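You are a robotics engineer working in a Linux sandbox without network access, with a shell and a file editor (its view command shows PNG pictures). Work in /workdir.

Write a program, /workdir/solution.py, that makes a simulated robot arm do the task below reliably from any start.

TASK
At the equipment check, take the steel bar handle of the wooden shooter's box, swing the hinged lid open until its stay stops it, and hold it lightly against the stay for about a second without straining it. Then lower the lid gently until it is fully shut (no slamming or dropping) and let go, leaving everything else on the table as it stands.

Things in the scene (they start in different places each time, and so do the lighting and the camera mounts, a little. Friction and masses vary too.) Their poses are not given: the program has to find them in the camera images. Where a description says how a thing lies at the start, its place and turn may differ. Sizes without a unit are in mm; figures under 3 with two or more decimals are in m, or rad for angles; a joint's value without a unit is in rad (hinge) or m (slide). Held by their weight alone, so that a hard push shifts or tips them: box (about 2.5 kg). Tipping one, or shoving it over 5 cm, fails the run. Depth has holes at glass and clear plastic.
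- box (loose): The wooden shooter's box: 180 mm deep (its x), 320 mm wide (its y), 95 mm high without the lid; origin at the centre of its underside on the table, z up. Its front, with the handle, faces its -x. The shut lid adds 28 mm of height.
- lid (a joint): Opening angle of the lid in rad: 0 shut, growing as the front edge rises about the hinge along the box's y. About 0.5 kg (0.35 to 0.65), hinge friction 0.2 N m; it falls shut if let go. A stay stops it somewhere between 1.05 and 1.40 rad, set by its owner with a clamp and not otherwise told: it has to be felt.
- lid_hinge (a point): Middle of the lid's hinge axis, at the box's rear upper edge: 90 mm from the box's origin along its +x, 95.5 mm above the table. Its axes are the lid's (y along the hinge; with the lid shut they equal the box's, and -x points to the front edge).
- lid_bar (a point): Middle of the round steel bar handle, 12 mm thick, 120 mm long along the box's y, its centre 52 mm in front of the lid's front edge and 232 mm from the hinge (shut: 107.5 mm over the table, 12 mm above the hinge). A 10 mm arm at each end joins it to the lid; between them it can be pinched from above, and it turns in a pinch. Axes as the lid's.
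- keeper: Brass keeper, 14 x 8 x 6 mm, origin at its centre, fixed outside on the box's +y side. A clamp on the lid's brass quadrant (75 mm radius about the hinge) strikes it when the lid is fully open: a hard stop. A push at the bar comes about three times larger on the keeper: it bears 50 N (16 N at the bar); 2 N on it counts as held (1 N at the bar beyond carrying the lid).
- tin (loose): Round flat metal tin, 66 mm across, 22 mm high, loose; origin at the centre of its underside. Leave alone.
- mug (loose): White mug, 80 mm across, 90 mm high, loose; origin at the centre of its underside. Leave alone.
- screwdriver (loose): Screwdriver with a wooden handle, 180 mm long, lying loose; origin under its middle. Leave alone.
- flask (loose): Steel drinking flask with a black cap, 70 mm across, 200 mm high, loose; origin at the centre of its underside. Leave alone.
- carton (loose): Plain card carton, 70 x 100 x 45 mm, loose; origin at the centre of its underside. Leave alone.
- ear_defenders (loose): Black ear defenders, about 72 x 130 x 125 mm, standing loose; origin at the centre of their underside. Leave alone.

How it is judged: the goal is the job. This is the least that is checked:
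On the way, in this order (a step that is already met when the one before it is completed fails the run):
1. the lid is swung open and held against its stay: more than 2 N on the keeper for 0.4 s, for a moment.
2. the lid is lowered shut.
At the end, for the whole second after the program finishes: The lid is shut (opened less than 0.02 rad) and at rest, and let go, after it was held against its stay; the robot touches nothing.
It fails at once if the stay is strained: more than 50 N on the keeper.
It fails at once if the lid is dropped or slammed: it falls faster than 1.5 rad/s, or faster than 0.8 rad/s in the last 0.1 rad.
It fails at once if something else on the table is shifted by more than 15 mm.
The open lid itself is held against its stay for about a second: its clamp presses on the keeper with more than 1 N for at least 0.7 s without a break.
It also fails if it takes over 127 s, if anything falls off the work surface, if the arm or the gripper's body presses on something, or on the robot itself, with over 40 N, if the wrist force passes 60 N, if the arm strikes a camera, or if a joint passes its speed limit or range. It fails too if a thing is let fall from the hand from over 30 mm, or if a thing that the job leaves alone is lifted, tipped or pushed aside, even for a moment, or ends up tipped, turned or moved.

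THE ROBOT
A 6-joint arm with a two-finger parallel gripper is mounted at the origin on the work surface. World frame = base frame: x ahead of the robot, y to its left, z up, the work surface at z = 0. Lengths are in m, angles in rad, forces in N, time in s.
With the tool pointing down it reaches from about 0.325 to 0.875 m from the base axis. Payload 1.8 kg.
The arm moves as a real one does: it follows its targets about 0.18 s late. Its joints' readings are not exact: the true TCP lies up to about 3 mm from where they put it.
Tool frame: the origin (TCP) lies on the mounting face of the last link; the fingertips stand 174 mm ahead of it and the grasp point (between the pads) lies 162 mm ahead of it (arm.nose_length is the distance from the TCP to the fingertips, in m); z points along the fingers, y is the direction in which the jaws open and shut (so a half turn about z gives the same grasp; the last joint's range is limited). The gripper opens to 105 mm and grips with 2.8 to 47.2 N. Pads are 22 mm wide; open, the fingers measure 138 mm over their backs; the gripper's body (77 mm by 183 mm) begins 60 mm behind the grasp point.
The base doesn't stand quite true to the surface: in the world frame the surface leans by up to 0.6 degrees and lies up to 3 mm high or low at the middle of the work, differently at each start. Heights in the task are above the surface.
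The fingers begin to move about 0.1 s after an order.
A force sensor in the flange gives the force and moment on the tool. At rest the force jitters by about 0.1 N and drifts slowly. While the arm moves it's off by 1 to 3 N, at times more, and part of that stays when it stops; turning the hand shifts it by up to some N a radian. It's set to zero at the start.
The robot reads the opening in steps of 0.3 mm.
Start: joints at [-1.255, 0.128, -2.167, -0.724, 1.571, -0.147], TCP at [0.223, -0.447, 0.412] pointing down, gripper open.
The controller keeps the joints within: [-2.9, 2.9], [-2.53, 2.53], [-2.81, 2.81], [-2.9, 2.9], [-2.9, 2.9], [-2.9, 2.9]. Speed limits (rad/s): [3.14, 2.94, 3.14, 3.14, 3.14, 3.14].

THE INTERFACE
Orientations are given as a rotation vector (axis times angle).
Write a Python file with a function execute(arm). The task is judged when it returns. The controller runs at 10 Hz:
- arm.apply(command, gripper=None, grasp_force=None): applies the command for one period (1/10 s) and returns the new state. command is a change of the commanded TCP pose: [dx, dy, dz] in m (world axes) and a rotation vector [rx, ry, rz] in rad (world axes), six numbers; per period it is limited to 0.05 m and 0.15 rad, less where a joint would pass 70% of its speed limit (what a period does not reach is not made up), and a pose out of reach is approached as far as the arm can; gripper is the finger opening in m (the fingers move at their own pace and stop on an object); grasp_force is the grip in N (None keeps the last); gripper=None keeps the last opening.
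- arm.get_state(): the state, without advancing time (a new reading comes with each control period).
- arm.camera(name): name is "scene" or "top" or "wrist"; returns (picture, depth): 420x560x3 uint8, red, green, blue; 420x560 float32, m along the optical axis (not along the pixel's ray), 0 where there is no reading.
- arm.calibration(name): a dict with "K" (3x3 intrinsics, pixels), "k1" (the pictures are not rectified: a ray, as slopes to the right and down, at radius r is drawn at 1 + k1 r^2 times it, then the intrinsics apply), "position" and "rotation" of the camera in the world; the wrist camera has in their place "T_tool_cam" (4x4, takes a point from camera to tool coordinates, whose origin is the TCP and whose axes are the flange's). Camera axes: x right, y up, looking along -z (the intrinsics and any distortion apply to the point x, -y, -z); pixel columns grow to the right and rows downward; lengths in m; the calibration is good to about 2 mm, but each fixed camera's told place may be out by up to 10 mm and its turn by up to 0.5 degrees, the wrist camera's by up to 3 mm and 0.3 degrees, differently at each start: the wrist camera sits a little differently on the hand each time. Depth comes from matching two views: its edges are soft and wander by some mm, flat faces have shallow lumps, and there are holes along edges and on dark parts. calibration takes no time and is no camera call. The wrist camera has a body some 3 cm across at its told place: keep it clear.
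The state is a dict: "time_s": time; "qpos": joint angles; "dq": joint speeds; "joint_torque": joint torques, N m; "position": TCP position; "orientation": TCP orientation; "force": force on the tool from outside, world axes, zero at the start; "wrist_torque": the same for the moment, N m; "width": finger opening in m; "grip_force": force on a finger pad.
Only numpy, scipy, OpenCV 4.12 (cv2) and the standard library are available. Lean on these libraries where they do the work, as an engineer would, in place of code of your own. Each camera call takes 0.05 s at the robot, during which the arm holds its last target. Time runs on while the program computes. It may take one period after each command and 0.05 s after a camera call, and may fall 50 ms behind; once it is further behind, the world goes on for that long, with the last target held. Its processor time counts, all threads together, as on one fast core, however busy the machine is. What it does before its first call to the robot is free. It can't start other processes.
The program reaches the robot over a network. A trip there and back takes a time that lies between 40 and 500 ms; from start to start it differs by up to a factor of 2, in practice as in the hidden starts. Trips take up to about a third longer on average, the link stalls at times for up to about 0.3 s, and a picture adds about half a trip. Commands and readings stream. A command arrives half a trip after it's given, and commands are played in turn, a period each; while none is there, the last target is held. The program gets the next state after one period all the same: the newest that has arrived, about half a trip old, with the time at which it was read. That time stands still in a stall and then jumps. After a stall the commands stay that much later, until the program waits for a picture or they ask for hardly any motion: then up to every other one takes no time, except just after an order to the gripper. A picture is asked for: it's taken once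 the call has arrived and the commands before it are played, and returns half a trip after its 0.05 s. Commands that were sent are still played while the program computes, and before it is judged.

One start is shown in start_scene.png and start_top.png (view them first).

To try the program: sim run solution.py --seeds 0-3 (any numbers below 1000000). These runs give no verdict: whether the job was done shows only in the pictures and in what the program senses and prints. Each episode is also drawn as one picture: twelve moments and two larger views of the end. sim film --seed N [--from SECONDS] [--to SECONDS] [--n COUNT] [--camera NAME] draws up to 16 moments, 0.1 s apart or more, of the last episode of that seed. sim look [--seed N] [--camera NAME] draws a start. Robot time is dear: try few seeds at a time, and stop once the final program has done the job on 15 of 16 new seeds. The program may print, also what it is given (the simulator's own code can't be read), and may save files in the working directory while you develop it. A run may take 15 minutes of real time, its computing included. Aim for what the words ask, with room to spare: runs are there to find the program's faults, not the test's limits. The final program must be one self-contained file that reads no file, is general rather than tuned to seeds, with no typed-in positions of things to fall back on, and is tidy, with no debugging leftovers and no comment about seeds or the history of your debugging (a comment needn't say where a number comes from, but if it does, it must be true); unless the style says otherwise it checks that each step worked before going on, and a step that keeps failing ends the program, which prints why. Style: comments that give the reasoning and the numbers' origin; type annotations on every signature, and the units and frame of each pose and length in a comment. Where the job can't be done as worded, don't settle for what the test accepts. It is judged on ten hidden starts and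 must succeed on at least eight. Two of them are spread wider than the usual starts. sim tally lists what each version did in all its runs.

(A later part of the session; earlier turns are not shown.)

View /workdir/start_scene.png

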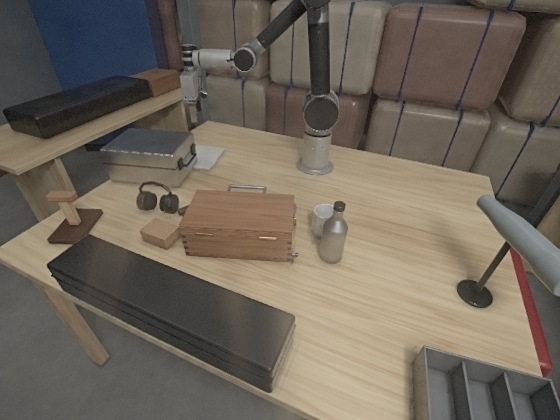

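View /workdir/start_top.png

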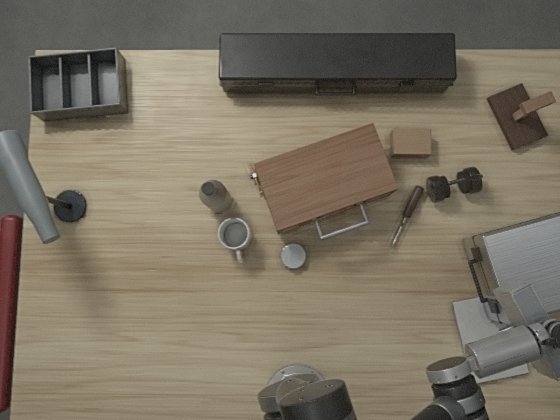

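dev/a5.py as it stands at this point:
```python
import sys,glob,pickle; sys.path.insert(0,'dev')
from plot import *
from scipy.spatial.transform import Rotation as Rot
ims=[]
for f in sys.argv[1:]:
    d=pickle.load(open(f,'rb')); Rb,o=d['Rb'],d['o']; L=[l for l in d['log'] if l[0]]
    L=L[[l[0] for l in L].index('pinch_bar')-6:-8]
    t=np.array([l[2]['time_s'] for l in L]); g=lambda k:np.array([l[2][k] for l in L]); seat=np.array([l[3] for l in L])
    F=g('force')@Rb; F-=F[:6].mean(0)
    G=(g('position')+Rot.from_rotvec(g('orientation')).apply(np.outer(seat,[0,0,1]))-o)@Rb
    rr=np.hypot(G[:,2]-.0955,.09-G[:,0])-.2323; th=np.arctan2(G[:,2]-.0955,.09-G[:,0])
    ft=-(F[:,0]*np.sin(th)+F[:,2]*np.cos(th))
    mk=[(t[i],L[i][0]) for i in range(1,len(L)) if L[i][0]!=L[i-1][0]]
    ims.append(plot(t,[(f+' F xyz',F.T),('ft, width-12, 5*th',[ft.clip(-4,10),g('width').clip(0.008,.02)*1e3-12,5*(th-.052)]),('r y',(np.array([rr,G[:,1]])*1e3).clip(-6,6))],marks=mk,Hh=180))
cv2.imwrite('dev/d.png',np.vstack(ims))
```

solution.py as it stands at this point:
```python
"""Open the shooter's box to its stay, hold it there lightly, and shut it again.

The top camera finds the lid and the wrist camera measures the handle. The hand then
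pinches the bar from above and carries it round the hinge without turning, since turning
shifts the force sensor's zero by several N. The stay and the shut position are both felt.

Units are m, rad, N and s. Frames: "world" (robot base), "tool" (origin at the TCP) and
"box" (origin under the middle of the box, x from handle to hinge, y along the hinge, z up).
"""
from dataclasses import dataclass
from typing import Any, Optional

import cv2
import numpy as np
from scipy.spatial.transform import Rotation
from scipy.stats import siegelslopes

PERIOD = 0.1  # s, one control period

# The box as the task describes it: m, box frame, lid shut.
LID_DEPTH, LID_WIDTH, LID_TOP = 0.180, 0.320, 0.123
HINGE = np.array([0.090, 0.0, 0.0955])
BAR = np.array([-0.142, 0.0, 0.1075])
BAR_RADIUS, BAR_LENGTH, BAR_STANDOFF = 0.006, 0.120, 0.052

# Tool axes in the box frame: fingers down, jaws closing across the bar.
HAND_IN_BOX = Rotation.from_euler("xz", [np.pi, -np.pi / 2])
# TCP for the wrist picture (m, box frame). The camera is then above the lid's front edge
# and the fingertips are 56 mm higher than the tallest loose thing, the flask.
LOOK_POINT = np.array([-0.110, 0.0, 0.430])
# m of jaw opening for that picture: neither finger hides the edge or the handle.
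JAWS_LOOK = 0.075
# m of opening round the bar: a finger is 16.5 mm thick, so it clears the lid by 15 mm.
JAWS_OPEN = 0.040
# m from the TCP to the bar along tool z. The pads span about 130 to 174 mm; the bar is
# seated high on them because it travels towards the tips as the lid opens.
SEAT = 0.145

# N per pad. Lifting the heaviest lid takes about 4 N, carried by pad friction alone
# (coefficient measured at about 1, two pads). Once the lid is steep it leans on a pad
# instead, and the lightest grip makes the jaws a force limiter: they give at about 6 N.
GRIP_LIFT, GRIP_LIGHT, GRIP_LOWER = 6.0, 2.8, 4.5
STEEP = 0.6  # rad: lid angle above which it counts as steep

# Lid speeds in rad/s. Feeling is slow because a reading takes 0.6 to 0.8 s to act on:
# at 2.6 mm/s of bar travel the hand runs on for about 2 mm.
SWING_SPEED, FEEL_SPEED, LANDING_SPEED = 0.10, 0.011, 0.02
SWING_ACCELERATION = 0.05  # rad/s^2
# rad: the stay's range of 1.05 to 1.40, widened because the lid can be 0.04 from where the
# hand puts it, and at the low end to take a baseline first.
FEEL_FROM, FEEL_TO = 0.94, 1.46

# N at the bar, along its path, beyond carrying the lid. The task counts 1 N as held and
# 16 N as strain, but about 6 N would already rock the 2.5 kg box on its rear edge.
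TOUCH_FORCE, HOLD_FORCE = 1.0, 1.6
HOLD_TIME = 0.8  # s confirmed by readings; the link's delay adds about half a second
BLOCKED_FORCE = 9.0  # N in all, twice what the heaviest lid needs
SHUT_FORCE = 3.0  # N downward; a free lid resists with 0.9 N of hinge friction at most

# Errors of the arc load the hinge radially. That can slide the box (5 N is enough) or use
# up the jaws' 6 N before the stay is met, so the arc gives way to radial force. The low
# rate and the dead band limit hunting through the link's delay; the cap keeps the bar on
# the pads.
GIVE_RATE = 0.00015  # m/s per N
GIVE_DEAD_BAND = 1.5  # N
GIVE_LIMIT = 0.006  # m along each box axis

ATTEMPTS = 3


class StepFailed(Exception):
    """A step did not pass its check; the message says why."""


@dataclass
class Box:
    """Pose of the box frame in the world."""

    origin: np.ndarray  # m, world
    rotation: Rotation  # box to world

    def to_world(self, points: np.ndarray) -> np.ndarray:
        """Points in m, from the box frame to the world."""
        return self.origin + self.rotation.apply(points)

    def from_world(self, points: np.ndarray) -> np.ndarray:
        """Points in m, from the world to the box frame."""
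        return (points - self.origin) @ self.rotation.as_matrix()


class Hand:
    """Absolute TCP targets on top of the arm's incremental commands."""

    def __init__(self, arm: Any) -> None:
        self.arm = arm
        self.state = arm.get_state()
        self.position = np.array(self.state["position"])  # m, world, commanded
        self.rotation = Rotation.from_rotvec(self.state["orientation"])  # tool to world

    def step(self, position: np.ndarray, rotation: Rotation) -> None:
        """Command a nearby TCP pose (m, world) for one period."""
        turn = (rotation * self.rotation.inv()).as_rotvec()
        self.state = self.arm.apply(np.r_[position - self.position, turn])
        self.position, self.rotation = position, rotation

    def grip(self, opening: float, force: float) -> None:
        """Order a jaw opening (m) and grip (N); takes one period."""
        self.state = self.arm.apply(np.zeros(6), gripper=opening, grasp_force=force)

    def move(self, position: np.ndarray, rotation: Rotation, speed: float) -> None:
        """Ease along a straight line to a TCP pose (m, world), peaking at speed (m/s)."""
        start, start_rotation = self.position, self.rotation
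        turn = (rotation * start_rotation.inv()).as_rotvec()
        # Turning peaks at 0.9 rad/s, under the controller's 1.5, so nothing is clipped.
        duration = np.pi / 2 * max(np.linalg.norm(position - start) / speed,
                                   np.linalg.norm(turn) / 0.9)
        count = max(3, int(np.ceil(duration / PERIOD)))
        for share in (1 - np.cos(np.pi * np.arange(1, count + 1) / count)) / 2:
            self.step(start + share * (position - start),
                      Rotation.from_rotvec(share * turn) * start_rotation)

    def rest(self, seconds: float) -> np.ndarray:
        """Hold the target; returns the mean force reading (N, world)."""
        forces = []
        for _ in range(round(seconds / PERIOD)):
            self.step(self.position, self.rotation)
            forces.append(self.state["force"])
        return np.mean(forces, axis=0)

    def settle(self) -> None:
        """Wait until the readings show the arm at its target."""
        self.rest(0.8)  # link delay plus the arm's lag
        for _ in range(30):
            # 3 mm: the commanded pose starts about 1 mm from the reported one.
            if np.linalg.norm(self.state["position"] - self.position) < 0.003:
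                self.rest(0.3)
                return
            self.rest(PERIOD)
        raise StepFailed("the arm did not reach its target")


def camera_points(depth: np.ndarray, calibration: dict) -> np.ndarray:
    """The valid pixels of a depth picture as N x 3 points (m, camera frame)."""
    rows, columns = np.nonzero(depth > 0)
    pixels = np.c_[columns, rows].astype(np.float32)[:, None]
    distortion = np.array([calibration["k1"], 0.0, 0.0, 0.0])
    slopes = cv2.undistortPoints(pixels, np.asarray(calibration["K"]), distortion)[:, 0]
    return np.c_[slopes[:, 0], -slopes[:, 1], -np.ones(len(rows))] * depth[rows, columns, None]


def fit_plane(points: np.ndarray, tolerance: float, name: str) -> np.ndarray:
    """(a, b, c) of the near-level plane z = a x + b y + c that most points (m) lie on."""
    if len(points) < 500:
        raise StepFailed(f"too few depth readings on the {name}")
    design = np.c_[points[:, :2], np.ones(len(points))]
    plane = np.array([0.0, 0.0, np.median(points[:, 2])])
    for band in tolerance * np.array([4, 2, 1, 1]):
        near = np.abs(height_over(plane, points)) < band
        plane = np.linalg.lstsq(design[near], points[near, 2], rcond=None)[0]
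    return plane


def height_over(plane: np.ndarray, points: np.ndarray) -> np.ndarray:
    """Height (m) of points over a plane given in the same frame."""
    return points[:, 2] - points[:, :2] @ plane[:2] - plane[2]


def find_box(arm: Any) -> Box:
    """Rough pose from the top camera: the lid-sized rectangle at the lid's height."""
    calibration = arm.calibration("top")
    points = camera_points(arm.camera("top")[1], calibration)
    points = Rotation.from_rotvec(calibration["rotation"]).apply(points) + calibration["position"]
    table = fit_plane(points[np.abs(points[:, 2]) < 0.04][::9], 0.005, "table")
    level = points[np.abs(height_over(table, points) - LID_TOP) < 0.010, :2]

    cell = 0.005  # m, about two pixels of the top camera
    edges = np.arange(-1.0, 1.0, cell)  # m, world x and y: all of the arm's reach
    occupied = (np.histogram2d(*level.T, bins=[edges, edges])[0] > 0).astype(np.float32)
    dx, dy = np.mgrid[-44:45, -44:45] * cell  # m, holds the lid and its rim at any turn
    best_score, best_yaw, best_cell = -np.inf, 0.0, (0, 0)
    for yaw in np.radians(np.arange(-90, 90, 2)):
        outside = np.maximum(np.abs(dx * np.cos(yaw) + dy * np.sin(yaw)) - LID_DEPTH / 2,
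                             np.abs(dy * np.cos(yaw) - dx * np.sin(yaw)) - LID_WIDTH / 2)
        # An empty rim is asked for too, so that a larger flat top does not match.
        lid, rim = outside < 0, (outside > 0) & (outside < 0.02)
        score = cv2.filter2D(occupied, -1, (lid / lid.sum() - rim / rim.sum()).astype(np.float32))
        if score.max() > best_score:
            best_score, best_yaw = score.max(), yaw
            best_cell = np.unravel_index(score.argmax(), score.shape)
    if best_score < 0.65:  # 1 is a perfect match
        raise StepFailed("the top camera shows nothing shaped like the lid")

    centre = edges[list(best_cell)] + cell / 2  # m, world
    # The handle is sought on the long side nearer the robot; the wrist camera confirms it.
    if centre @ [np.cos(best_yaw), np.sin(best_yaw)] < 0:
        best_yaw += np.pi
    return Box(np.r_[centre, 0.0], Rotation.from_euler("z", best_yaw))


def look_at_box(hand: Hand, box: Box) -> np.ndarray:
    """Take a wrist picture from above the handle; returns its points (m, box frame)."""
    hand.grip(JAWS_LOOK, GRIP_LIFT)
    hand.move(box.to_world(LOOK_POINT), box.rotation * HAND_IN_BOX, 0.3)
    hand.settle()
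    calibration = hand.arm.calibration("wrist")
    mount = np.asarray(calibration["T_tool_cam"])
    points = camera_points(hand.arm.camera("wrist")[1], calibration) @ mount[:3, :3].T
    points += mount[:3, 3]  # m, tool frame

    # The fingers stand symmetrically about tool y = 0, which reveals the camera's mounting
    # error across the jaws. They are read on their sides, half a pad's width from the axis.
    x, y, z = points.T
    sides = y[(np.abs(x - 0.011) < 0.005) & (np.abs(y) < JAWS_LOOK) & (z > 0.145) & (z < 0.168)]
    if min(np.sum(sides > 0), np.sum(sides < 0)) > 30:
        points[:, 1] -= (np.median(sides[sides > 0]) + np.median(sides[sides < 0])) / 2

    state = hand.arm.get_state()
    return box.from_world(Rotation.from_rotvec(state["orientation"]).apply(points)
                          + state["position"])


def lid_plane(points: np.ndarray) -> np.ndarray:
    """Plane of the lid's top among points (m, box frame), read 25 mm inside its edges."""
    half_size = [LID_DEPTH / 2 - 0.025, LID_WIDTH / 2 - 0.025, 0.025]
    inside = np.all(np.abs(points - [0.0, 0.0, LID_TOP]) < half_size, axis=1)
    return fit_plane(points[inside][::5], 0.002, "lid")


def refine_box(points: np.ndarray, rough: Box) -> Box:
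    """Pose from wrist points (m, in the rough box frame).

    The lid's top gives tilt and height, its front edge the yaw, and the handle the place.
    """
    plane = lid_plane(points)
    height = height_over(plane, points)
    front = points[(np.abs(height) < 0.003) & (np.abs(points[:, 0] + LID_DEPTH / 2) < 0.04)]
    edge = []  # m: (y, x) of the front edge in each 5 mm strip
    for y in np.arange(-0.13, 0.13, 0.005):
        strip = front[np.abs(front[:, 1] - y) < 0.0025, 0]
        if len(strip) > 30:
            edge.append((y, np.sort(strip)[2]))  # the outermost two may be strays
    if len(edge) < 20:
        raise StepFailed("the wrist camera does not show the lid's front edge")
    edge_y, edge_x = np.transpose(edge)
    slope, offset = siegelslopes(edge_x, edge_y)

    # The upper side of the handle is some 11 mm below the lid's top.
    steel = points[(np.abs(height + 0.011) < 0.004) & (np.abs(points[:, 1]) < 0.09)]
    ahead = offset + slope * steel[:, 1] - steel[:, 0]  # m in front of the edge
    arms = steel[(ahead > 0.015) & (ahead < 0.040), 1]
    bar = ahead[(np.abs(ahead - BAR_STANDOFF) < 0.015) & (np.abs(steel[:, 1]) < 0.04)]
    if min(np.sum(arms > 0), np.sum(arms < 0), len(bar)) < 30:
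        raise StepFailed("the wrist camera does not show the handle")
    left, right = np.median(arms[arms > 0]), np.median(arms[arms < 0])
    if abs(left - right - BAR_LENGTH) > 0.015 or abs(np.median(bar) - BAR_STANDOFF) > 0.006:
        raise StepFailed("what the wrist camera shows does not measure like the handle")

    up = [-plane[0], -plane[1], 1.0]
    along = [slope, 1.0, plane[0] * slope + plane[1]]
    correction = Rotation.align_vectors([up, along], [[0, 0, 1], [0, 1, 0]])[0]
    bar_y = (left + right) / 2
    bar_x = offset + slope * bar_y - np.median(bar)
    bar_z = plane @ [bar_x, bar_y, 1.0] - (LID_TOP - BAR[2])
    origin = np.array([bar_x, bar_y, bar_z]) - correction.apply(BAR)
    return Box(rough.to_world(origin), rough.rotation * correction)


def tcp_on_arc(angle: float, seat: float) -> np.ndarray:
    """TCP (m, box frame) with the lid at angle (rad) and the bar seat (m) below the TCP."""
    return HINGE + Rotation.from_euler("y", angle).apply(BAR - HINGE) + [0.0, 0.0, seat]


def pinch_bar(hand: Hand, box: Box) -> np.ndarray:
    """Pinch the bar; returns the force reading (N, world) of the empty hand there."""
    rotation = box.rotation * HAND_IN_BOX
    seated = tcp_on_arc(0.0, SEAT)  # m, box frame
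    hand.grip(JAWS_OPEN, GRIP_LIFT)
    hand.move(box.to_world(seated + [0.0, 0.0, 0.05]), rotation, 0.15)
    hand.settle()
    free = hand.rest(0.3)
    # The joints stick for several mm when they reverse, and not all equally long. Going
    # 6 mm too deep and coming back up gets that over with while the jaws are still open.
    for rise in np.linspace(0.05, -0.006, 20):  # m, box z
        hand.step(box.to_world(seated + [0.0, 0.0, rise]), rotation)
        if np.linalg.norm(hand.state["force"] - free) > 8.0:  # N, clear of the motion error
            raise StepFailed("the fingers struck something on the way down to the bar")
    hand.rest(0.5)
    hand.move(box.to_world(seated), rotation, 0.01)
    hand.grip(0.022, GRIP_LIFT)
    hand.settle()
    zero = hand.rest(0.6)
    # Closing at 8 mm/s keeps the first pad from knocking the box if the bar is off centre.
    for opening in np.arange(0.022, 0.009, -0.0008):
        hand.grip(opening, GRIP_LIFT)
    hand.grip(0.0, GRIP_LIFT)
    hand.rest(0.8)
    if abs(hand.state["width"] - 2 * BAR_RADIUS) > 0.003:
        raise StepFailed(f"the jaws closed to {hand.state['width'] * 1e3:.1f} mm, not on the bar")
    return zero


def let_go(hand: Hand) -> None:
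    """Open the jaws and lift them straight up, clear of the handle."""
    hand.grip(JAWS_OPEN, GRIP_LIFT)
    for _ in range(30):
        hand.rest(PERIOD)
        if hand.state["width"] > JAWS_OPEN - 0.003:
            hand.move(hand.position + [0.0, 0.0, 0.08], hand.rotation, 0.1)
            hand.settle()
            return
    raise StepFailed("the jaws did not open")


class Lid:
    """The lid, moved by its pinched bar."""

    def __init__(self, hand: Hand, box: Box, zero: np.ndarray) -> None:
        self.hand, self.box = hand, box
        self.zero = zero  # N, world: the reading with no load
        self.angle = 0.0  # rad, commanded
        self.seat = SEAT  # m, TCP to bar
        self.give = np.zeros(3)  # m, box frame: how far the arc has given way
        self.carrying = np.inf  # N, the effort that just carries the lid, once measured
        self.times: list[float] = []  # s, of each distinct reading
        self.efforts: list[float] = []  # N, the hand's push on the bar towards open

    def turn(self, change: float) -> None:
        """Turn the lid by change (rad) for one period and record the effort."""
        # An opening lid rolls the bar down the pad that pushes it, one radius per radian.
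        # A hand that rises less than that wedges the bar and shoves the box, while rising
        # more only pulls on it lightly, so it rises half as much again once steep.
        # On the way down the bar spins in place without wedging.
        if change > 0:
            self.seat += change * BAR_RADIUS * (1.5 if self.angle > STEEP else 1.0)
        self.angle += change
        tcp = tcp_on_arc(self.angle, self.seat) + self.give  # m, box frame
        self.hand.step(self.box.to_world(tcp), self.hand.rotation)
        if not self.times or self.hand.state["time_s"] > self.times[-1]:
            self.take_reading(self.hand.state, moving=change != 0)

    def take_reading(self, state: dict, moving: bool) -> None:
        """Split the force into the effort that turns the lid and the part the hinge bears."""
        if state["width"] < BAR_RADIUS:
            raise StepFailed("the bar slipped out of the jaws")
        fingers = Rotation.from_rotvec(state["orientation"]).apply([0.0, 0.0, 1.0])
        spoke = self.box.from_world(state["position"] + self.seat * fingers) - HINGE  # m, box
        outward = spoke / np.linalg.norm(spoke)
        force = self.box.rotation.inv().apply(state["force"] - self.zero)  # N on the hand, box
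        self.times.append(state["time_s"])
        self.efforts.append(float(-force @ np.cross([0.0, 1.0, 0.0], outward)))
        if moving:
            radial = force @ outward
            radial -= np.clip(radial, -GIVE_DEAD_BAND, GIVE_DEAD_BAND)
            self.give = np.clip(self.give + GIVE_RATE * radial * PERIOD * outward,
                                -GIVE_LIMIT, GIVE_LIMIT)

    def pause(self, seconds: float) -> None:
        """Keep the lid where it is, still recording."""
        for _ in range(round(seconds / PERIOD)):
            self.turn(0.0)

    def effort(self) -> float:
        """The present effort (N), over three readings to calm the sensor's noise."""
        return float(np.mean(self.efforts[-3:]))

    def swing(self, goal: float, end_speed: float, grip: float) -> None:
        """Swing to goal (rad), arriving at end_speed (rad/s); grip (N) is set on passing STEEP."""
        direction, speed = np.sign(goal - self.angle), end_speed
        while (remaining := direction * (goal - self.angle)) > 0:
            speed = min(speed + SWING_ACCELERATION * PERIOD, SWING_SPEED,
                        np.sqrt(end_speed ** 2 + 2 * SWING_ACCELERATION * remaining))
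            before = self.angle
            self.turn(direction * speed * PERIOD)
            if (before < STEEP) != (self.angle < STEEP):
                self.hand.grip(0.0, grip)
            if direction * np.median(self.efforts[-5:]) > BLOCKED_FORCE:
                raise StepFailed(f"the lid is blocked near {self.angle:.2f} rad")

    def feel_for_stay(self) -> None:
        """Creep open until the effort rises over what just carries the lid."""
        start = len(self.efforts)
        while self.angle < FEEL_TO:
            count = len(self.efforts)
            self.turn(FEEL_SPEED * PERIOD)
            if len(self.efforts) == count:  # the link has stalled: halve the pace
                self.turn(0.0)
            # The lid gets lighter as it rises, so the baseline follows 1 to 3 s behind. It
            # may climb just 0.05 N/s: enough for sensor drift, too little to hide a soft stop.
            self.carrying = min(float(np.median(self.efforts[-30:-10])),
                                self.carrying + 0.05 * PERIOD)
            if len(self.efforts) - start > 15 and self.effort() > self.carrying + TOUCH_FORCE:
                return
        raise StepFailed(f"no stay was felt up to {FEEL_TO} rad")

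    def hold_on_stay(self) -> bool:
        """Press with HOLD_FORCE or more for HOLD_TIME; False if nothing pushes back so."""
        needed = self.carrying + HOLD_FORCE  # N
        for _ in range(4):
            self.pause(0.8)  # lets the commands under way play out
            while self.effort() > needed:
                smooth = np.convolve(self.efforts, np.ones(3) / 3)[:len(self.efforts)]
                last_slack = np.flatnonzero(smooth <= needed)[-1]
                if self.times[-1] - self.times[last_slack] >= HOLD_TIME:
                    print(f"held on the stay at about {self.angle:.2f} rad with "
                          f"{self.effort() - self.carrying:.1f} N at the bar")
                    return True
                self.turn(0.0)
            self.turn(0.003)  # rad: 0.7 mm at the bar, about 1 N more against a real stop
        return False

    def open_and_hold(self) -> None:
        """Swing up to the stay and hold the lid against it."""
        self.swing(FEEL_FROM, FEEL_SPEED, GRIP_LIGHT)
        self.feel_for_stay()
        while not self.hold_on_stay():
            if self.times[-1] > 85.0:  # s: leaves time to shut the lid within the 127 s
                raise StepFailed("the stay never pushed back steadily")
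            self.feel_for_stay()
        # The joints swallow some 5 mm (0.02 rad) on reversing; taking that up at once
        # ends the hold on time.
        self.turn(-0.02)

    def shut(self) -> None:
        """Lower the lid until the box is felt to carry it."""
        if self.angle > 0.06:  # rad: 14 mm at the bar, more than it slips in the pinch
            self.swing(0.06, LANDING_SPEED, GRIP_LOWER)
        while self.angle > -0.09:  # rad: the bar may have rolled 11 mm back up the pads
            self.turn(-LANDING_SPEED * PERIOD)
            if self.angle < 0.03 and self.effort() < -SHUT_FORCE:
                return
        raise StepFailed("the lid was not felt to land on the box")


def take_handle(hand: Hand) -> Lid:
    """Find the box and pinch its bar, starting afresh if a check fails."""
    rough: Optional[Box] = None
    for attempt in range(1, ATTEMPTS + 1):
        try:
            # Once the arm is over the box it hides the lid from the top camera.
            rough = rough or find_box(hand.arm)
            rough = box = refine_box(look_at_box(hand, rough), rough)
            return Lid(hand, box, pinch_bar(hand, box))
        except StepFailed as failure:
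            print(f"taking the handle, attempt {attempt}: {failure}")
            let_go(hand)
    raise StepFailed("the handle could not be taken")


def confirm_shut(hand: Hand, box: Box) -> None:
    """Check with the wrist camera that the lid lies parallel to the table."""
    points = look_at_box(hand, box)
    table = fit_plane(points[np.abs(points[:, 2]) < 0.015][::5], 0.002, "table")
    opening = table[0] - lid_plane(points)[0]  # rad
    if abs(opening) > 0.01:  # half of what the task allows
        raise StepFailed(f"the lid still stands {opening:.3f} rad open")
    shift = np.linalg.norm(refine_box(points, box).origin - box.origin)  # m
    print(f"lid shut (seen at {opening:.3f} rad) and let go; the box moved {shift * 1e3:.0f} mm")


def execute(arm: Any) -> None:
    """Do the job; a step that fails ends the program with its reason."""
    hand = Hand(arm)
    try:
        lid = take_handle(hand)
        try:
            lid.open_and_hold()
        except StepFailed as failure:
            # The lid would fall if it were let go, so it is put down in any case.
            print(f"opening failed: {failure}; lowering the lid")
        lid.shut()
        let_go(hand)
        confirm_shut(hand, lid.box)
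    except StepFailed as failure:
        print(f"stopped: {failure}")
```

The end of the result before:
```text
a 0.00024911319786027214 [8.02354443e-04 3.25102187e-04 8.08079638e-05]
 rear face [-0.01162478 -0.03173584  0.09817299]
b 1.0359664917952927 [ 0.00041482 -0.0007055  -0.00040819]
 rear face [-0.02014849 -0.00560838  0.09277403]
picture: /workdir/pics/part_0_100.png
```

```bash
cd /workdir; cat > dev/a11.py <<'E'
import sys,glob,pickle; sys.path.insert(0,'.')
from solution import *
ims=[]
for f in sorted(glob.glob('dev/[rs]_*.pkl')):
    d=pickle.load(open(f,'rb')); o,Rb=d['o'],d['Rb']; c=d['wcal']; T=c['T_tool_cam']
    (im,z),s=d['v'][1 if '/r_' in f else 0]; Pt=camera_points(z,c)@T[:3,:3].T+T[:3,3]
    P=(Rotation.from_rotvec(s['orientation']).apply(Pt)+s['position']-o)@Rb
    q=P[(P[:,2]>.006)&(P[:,2]<.05)&(np.abs(P[:,:2])<.24).all(1)]
    I=np.zeros((500,500,3),np.uint8); I[np.int32(250-q[:,0]*1000),np.int32(250-q[:,1]*1000)]=255; cv2.rectangle(I,(90,160),(410,340),(0,0,255)); ims.append(I[120:])
cv2.imwrite('dev/d.png',np.vstack([np.hstack(ims[:3]),np.hstack(ims[3:6])]))
E
python3 dev/a11.py
```

View /workdir/dev/d.png

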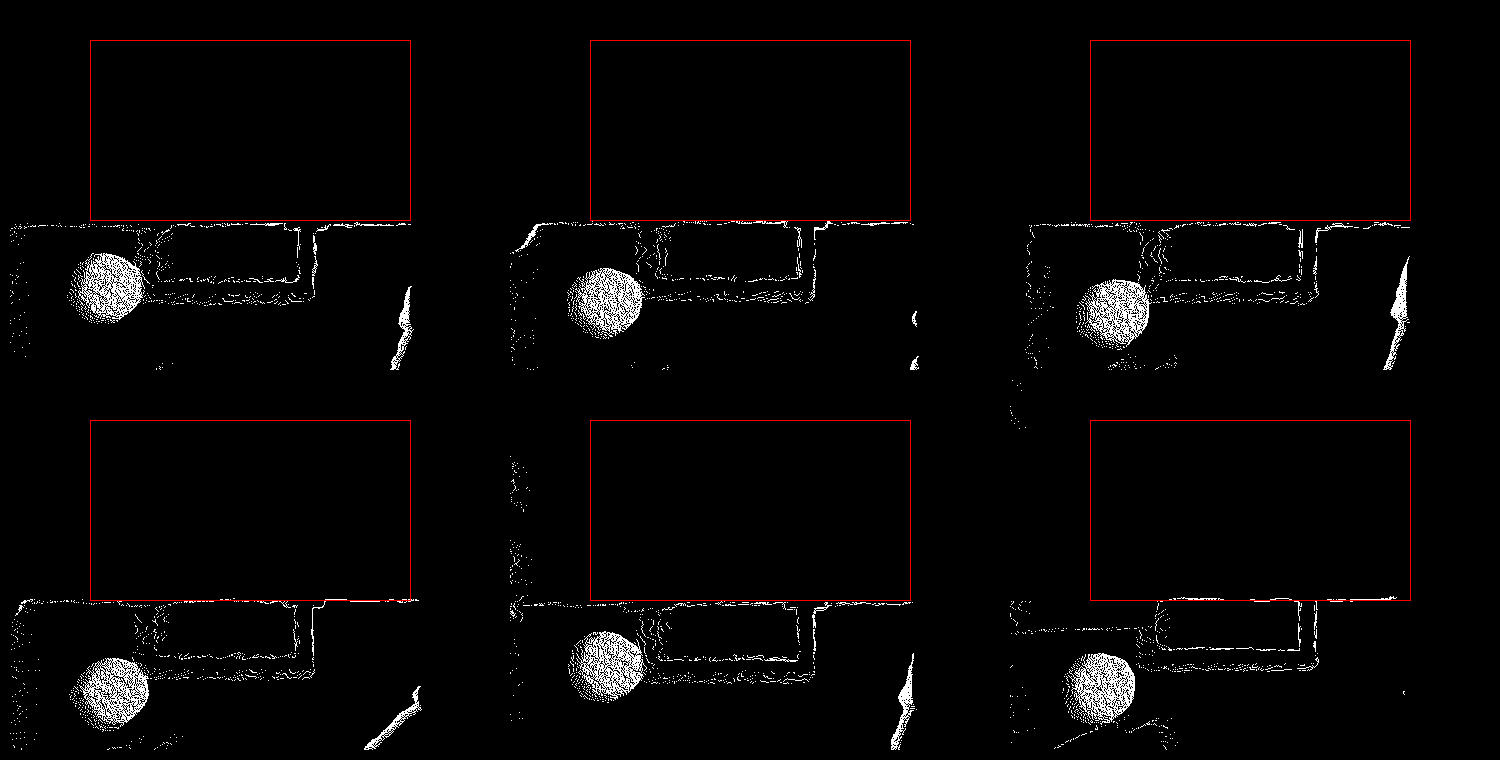

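```bash
cd /workdir; python3 - <<'E'
s=open('solution.py').read()
a="            speed = min(speed + SWING_ACCELERATION * PERIOD, SWING_SPEED,\n"
assert a in s
s=s.replace(a,"            speed = min(speed + SWING_ACCELERATION * PERIOD, np.interp(self.angle,[.42,.52,.88,.98],[.1,.04,.04,.1]),\n")
open('dev/run.py','w').write(s+open('dev/wrap.py').read())
E
rm dev/r_*; sim run dev/run.py --seeds 100,102; python3 dev/a5.py dev/r_*.pkl
```

View /workdir/dev/d.png

```text
seed 100: ran (71.43 s, 0.57 s of it while the program computed)
  peaks (forces smoothed over 0.04 s; joint_speed as a share of its limit): {'wrist_N': 14.64, 'joint_speed': 0.39}
  printed:
    refine [-5.2  6.7 -1.3] [-0.45  0.5  -1.69] box [ 0.536  0.061 -0.001] -29.7
    held on the stay at about 1.02 rad with 3.1 N at the bar
    give [ 1.8  0.  -1.3] [-0.9  0.  -0.4] landed -0.044
    refine [-1.4  0.7  0.1] [-0.   -0.04  0.03] box [ 0.535  0.062 -0.001] -29.7
    refine [-1.4  0.7  0.1] [-0.   -0.04  0.03] box [ 0.535  0.062 -0.001] -29.7
    lid shut (seen at -0.001 rad) and let go; the box moved 2 mm
    /workdir/dev/r_361091.pkl
seed 102: ran (83.02 s, 0.59 s of it while the program computed)
  peaks (forces smoothed over 0.04 s; joint_speed as a share of its limit): {'wrist_N': 14.38, 'joint_speed': 0.31}
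  printed:
    refine [-11.  -11.9  -5.8] [ 0.16  0.42 -3.6 ] box [ 0.596  0.121 -0.006] -3.6
    held on the stay at about 1.14 rad with 3.3 N at the bar
    give [-0.1  0.   0.2] [-1.8  0.   0.9] landed -0.032
    refine [-2.9  4.4 -0.1] [ 0.03  0.   -0.2 ] box [ 0.594  0.125 -0.006] -3.8
    refine [-2.9  4.4 -0.1] [ 0.03  0.   -0.2 ] box [ 0.594  0.125 -0.006] -3.8
    lid shut (seen at 0.000 rad) and let go; the box moved 5 mm
    /workdir/dev/r_368589.pkl
seed 100 drawn, picture: /workdir/pics/film_30_100.png
seed 102 drawn, picture: /workdir/pics/film_30_102.png
2 run
```

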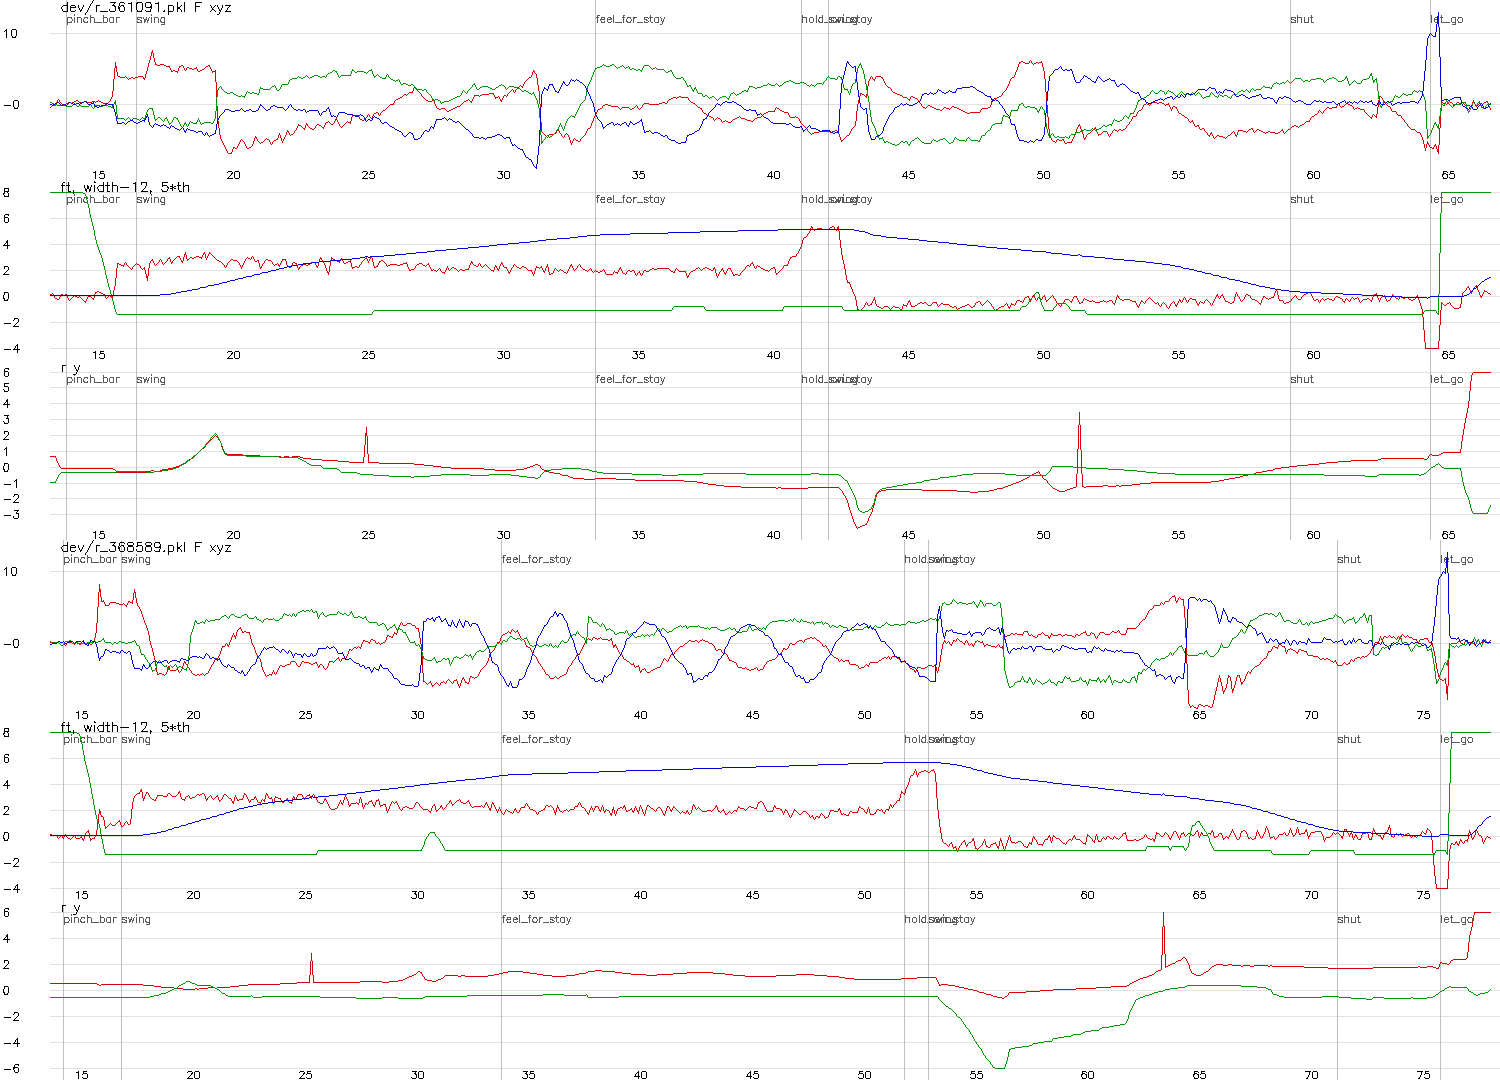

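```bash
cd /workdir; python3 - <<'E'
s=open('solution.py').read()
def rep(a,b):
    global s
    assert s.count(a)==1,a
    s=s.replace(a,b)
rep("SWING_SPEED, FEEL_SPEED, LANDING_SPEED = 0.10, 0.011, 0.02\n","""FEEL_SPEED, LANDING_SPEED = 0.011, 0.02
# Swing speed (rad/s) against lid angle (rad). The shoulder joint reverses in mid swing and
# sticks briefly, which tugs at the box unless that stretch is taken slowly.
SWING_ANGLES, SWING_SPEEDS = (0.42, 0.52, 0.88, 0.98), (0.10, 0.04, 0.04, 0.10)
""")
rep("            speed = min(speed + SWING_ACCELERATION * PERIOD, SWING_SPEED,\n","            speed = min(speed + SWING_ACCELERATION * PERIOD,\n                        np.interp(self.angle, SWING_ANGLES, SWING_SPEEDS),\n")
rep("(np.abs(points[:, 1]) < 0.09)]","(np.abs(points[:, 1]) < BAR_LENGTH)]")
rep("        # On the way down the bar spins in place without wedging.\n","        # On the way down nothing wedges the bar, so no allowance is made.\n")
rep("""    # Closing at 8 mm/s keeps the first pad from knocking the box if the bar is off centre.
""","""    # Closing at 8 mm/s softens the first pad's touch if the bar is off centre.
""")
open('solution.py','w').write(s)
E
sim run solution.py --seeds 200-203; sim run solution.py --seeds 204-207
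```

```text
seed 200: ran (86.11 s, 0.43 s of it while the program computed)
  peaks (forces smoothed over 0.04 s; joint_speed as a share of its limit): {'wrist_N': 15.85, 'joint_speed': 0.33}
  printed:
    held on the stay at about 1.17 rad with 2.6 N at the bar
    lid shut (seen at 0.000 rad) and let go; the box moved 2 mm
seed 201: ran (81.95 s, 0.45 s of it while the program computed)
  peaks (forces smoothed over 0.04 s; joint_speed as a share of its limit): {'wrist_N': 14.24, 'joint_speed': 0.29}
  printed:
    held on the stay at about 1.13 rad with 3.0 N at the bar
    lid shut (seen at -0.000 rad) and let go; the box moved 3 mm
seed 202: ran (94.93 s, 0.42 s of it while the program computed)
  peaks (forces smoothed over 0.04 s; joint_speed as a share of its limit): {'wrist_N': 14.83, 'joint_speed': 0.31}
  printed:
    held on the stay at about 1.27 rad with 3.2 N at the bar
    lid shut (seen at 0.001 rad) and let go; the box moved 2 mm
seed 203: ran (94.6 s, 0.42 s of it while the program computed)
  peaks (forces smoothed over 0.04 s; joint_speed as a share of its limit): {'wrist_N': 17.06, 'joint_speed': 0.28}
  printed:
    held on the stay at about 1.26 rad with 2.8 N at the bar
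    lid shut (seen at 0.000 rad) and let go; the box moved 2 mm
seed 200 drawn, picture: /workdir/pics/film_34_200.png
seed 201 drawn, picture: /workdir/pics/film_34_201.png
seed 202 drawn, picture: /workdir/pics/film_34_202.png
seed 203 drawn, picture: /workdir/pics/film_34_203.png
4 run
seed 204: ran (105.24 s, 0.44 s of it while the program computed)
  peaks (forces smoothed over 0.04 s; joint_speed as a share of its limit): {'wrist_N': 11.22, 'joint_speed': 0.29}
  printed:
    held on the stay at about 1.37 rad with 3.1 N at the bar
    lid shut (seen at 0.000 rad) and let go; the box moved 1 mm
seed 205: ran (91.71 s, 0.42 s of it while the program computed)
  peaks (forces smoothed over 0.04 s; joint_speed as a share of its limit): {'wrist_N': 15.61, 'joint_speed': 0.3}
  printed:
    held on the stay at about 1.22 rad with 3.6 N at the bar
    lid shut (seen at 0.001 rad) and let go; the box moved 2 mm
seed 206: ran (75.08 s, 0.46 s of it while the program computed)
  peaks (forces smoothed over 0.04 s; joint_speed as a share of its limit): {'wrist_N': 14.67, 'joint_speed': 0.33}
  printed:
    held on the stay at about 1.06 rad with 2.7 N at the bar
    lid shut (seen at 0.000 rad) and let go; the box moved 2 mm
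seed 207: ran (77.83 s, 0.42 s of it while the program computed)
  peaks (forces smoothed over 0.04 s; joint_speed as a share of its limit): {'wrist_N': 15.09, 'joint_speed': 0.32}
  printed:
    held on the stay at about 1.09 rad with 2.0 N at the bar
    lid shut (seen at 0.000 rad) and let go; the box moved 1 mm
seed 204 drawn, picture: /workdir/pics/film_38_204.png
seed 205 drawn, picture: /workdir/pics/film_38_205.png
seed 206 drawn, picture: /workdir/pics/film_38_206.png
seed 207 drawn, picture: /workdir/pics/film_38_207.png
4 run
```

```bash
cd /workdir; sim run solution.py --seeds 208-211; sim run solution.py --seeds 212-215; sim tally | tail -15; python3 -c "
import cv2,glob,numpy as np
T=[]
for s in range(200,216):
    I=cv2.imread(glob.glob('pics/film_*_%d.png'%s)[0]); a,b=I[:225,:300],I[450:675,900:]; m=I[225:450,600:900]
    c=lambda x:cv2.resize(x[70:190,90:240],(225,180),interpolation=cv2.INTER_CUBIC)
    d=cv2.absdiff(cv2.GaussianBlur(a,(3,3),0),cv2.GaussianBlur(b,(3,3),0)).astype(int)*4
    t=np.hstack([c(a),c(m),c(b),c(np.uint8(d.clip(0,255)))]); cv2.putText(t,str(s),(3,14),0,.5,(0,255,255)); T.append(t)
cv2.imwrite('dev/m.png',np.vstack([np.hstack(T[i:i+2]) for i in range(0,16,2)]))"
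```

View /workdir/dev/m.png

```text
seed 208: ran (83.78 s, 0.42 s of it while the program computed)
  peaks (forces smoothed over 0.04 s; joint_speed as a share of its limit): {'wrist_N': 14.34, 'joint_speed': 0.31}
  printed:
    held on the stay at about 1.14 rad with 2.8 N at the bar
    lid shut (seen at 0.000 rad) and let go; the box moved 1 mm
seed 209: ran (100.43 s, 0.42 s of it while the program computed)
  peaks (forces smoothed over 0.04 s; joint_speed as a share of its limit): {'wrist_N': 17.12, 'joint_speed': 0.4}
  printed:
    held on the stay at about 1.31 rad with 2.8 N at the bar
    lid shut (seen at 0.000 rad) and let go; the box moved 1 mm
seed 210: ran (88.48 s, 0.42 s of it while the program computed)
  peaks (forces smoothed over 0.04 s; joint_speed as a share of its limit): {'wrist_N': 16.15, 'joint_speed': 0.33}
  printed:
    held on the stay at about 1.20 rad with 3.0 N at the bar
    lid shut (seen at 0.001 rad) and let go; the box moved 2 mm
seed 211: ran (94.68 s, 0.42 s of it while the program computed)
  peaks (forces smoothed over 0.04 s; joint_speed as a share of its limit): {'wrist_N': 11.18, 'joint_speed': 0.37}
  printed:
    held on the stay at about 1.27 rad with 4.2 N at the bar
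    lid shut (seen at 0.000 rad) and let go; the box moved 1 mm
seed 208 drawn, picture: /workdir/pics/film_42_208.png
seed 209 drawn, picture: /workdir/pics/film_42_209.png
seed 210 drawn, picture: /workdir/pics/film_42_210.png
seed 211 drawn, picture: /workdir/pics/film_42_211.png
4 run
seed 212: ran (98.62 s, 0.4 s of it while the program computed)
  peaks (forces smoothed over 0.04 s; joint_speed as a share of its limit): {'wrist_N': 14.73, 'joint_speed': 0.31}
  printed:
    held on the stay at about 1.31 rad with 2.4 N at the bar
    lid shut (seen at 0.001 rad) and let go; the box moved 1 mm
seed 213: ran (91.79 s, 0.41 s of it while the program computed)
  peaks (forces smoothed over 0.04 s; joint_speed as a share of its limit): {'wrist_N': 15.28, 'joint_speed': 0.33}
  printed:
    held on the stay at about 1.23 rad with 2.4 N at the bar
    lid shut (seen at -0.000 rad) and let go; the box moved 2 mm
seed 214: ran (88.8 s, 0.4 s of it while the program computed)
  peaks (forces smoothed over 0.04 s; joint_speed as a share of its limit): {'wrist_N': 16.27, 'joint_speed': 0.3}
  printed:
    held on the stay at about 1.21 rad with 2.2 N at the bar
    lid shut (seen at 0.001 rad) and let go; the box moved 1 mm
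seed 215: ran (86.42 s, 0.41 s of it while the program computed)
  peaks (forces smoothed over 0.04 s; joint_speed as a share of its limit): {'wrist_N': 14.48, 'joint_speed': 0.33}
  printed:
    held on the stay at about 1.18 rad with 2.7 N at the bar
    lid shut (seen at -0.000 rad) and let go; the box moved 2 mm
seed 212 drawn, picture: /workdir/pics/film_46_212.png
seed 213 drawn, picture: /workdir/pics/film_46_213.png
seed 214 drawn, picture: /workdir/pics/film_46_214.png
seed 215 drawn, picture: /workdir/pics/film_46_215.png
4 run
versions 1-1: 2 runs
version 2, dev/t1.py: 3 runs, on seeds 0-2; peak wrist force 1 N, highest fall 0 mm, largest shift of a thing to be left alone 0 mm
version 3, dev/t2.py: 1 runs, on seeds 0; peak wrist force 28 N, highest fall 0 mm, largest shift of a thing to be left alone 0 mm
version 4, dev/t3.py: 1 runs, on seeds 1; peak wrist force 36 N, highest fall 0 mm, largest shift of a thing to be left alone 0 mm
version 5, dev/run.py: 3 runs, on seeds 0-2; peak wrist force 16 N, highest fall 0 mm, largest shift of a thing to be left alone 0 mm
version 6, dev/t4.py: 2 runs, on seeds 3-4; peak wrist force 18 N, highest fall 0 mm, largest shift of a thing to be left alone 0 mm
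version 7, dev/run.py: 4 runs, on seeds 5-8; peak wrist force 17 N, highest fall 0 mm, largest shift of a thing to be left alone 0 mm
version 8, dev/t5.py: 1 runs, on seeds 6; peak wrist force 17 N, highest fall 0 mm, largest shift of a thing to be left alone 0 mm
version 9, dev/run.py: 3 runs, on seeds 5-6,8; peak wrist force 17 N, highest fall 0 mm, largest shift of a thing to be left alone 0 mm
version 10, dev/run.py: 4 runs, on seeds 0,5-6,8; peak wrist force 16 N, highest fall 0 mm, largest shift of a thing to be left alone 0 mm
version 11, solution.py: 4 runs, on seeds 100-103; peak wrist force 17 N, highest fall 0 mm, largest shift of a thing to be left alone 0 mm
version 12, dev/run.py: 2 runs, on seeds 100,102; peak wrist force 15 N, highest fall 0 mm, largest shift of a thing to be left alone 0 mm
version 13, solution.py as it stands: 16 runs, on seeds 200-215; peak wrist force 17 N, highest fall 0 mm, largest shift of a thing to be left alone 0 mm
```

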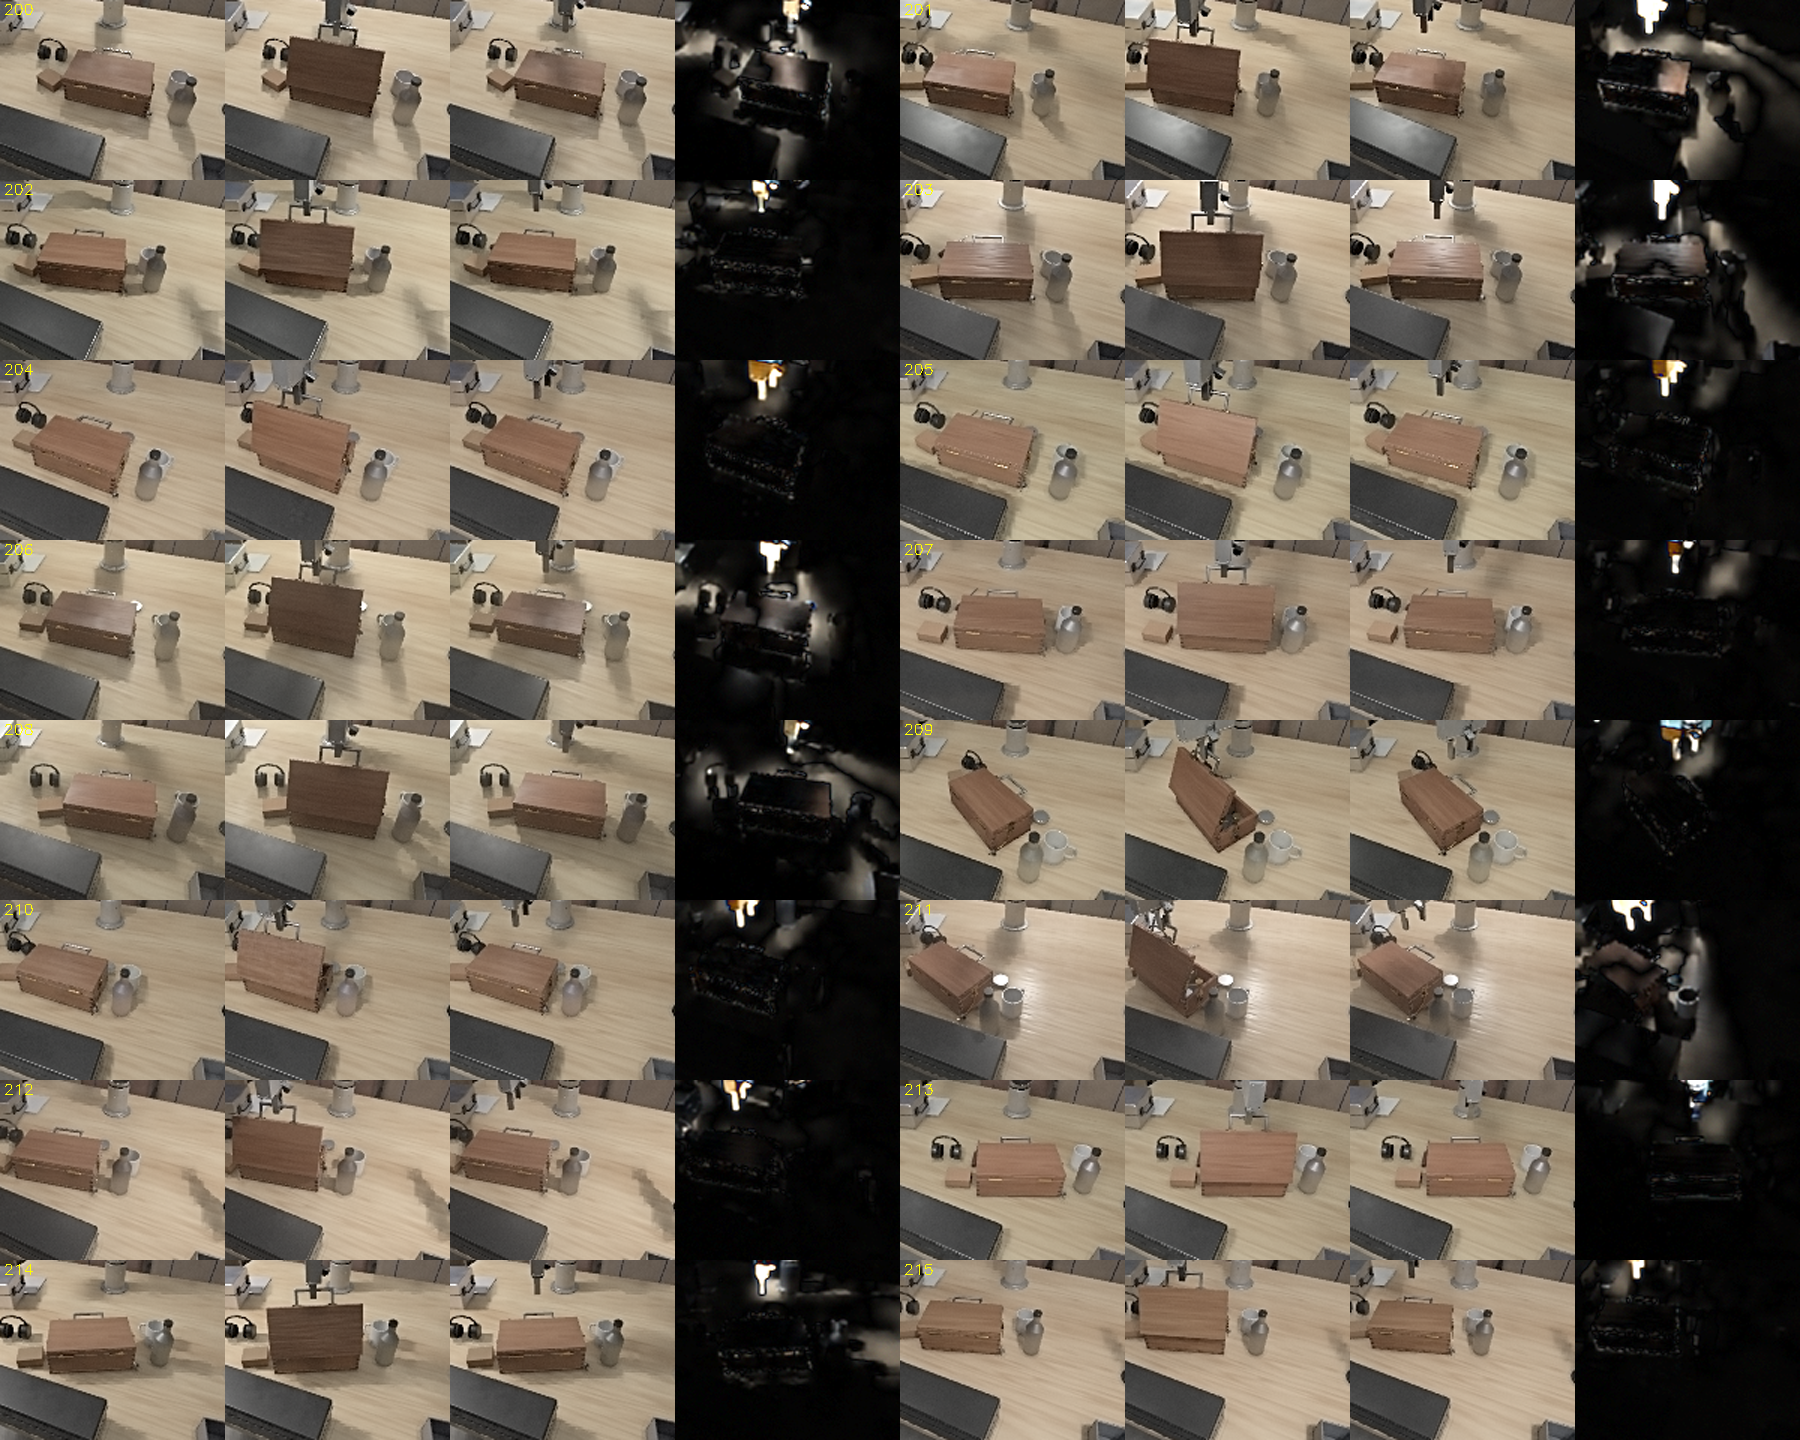

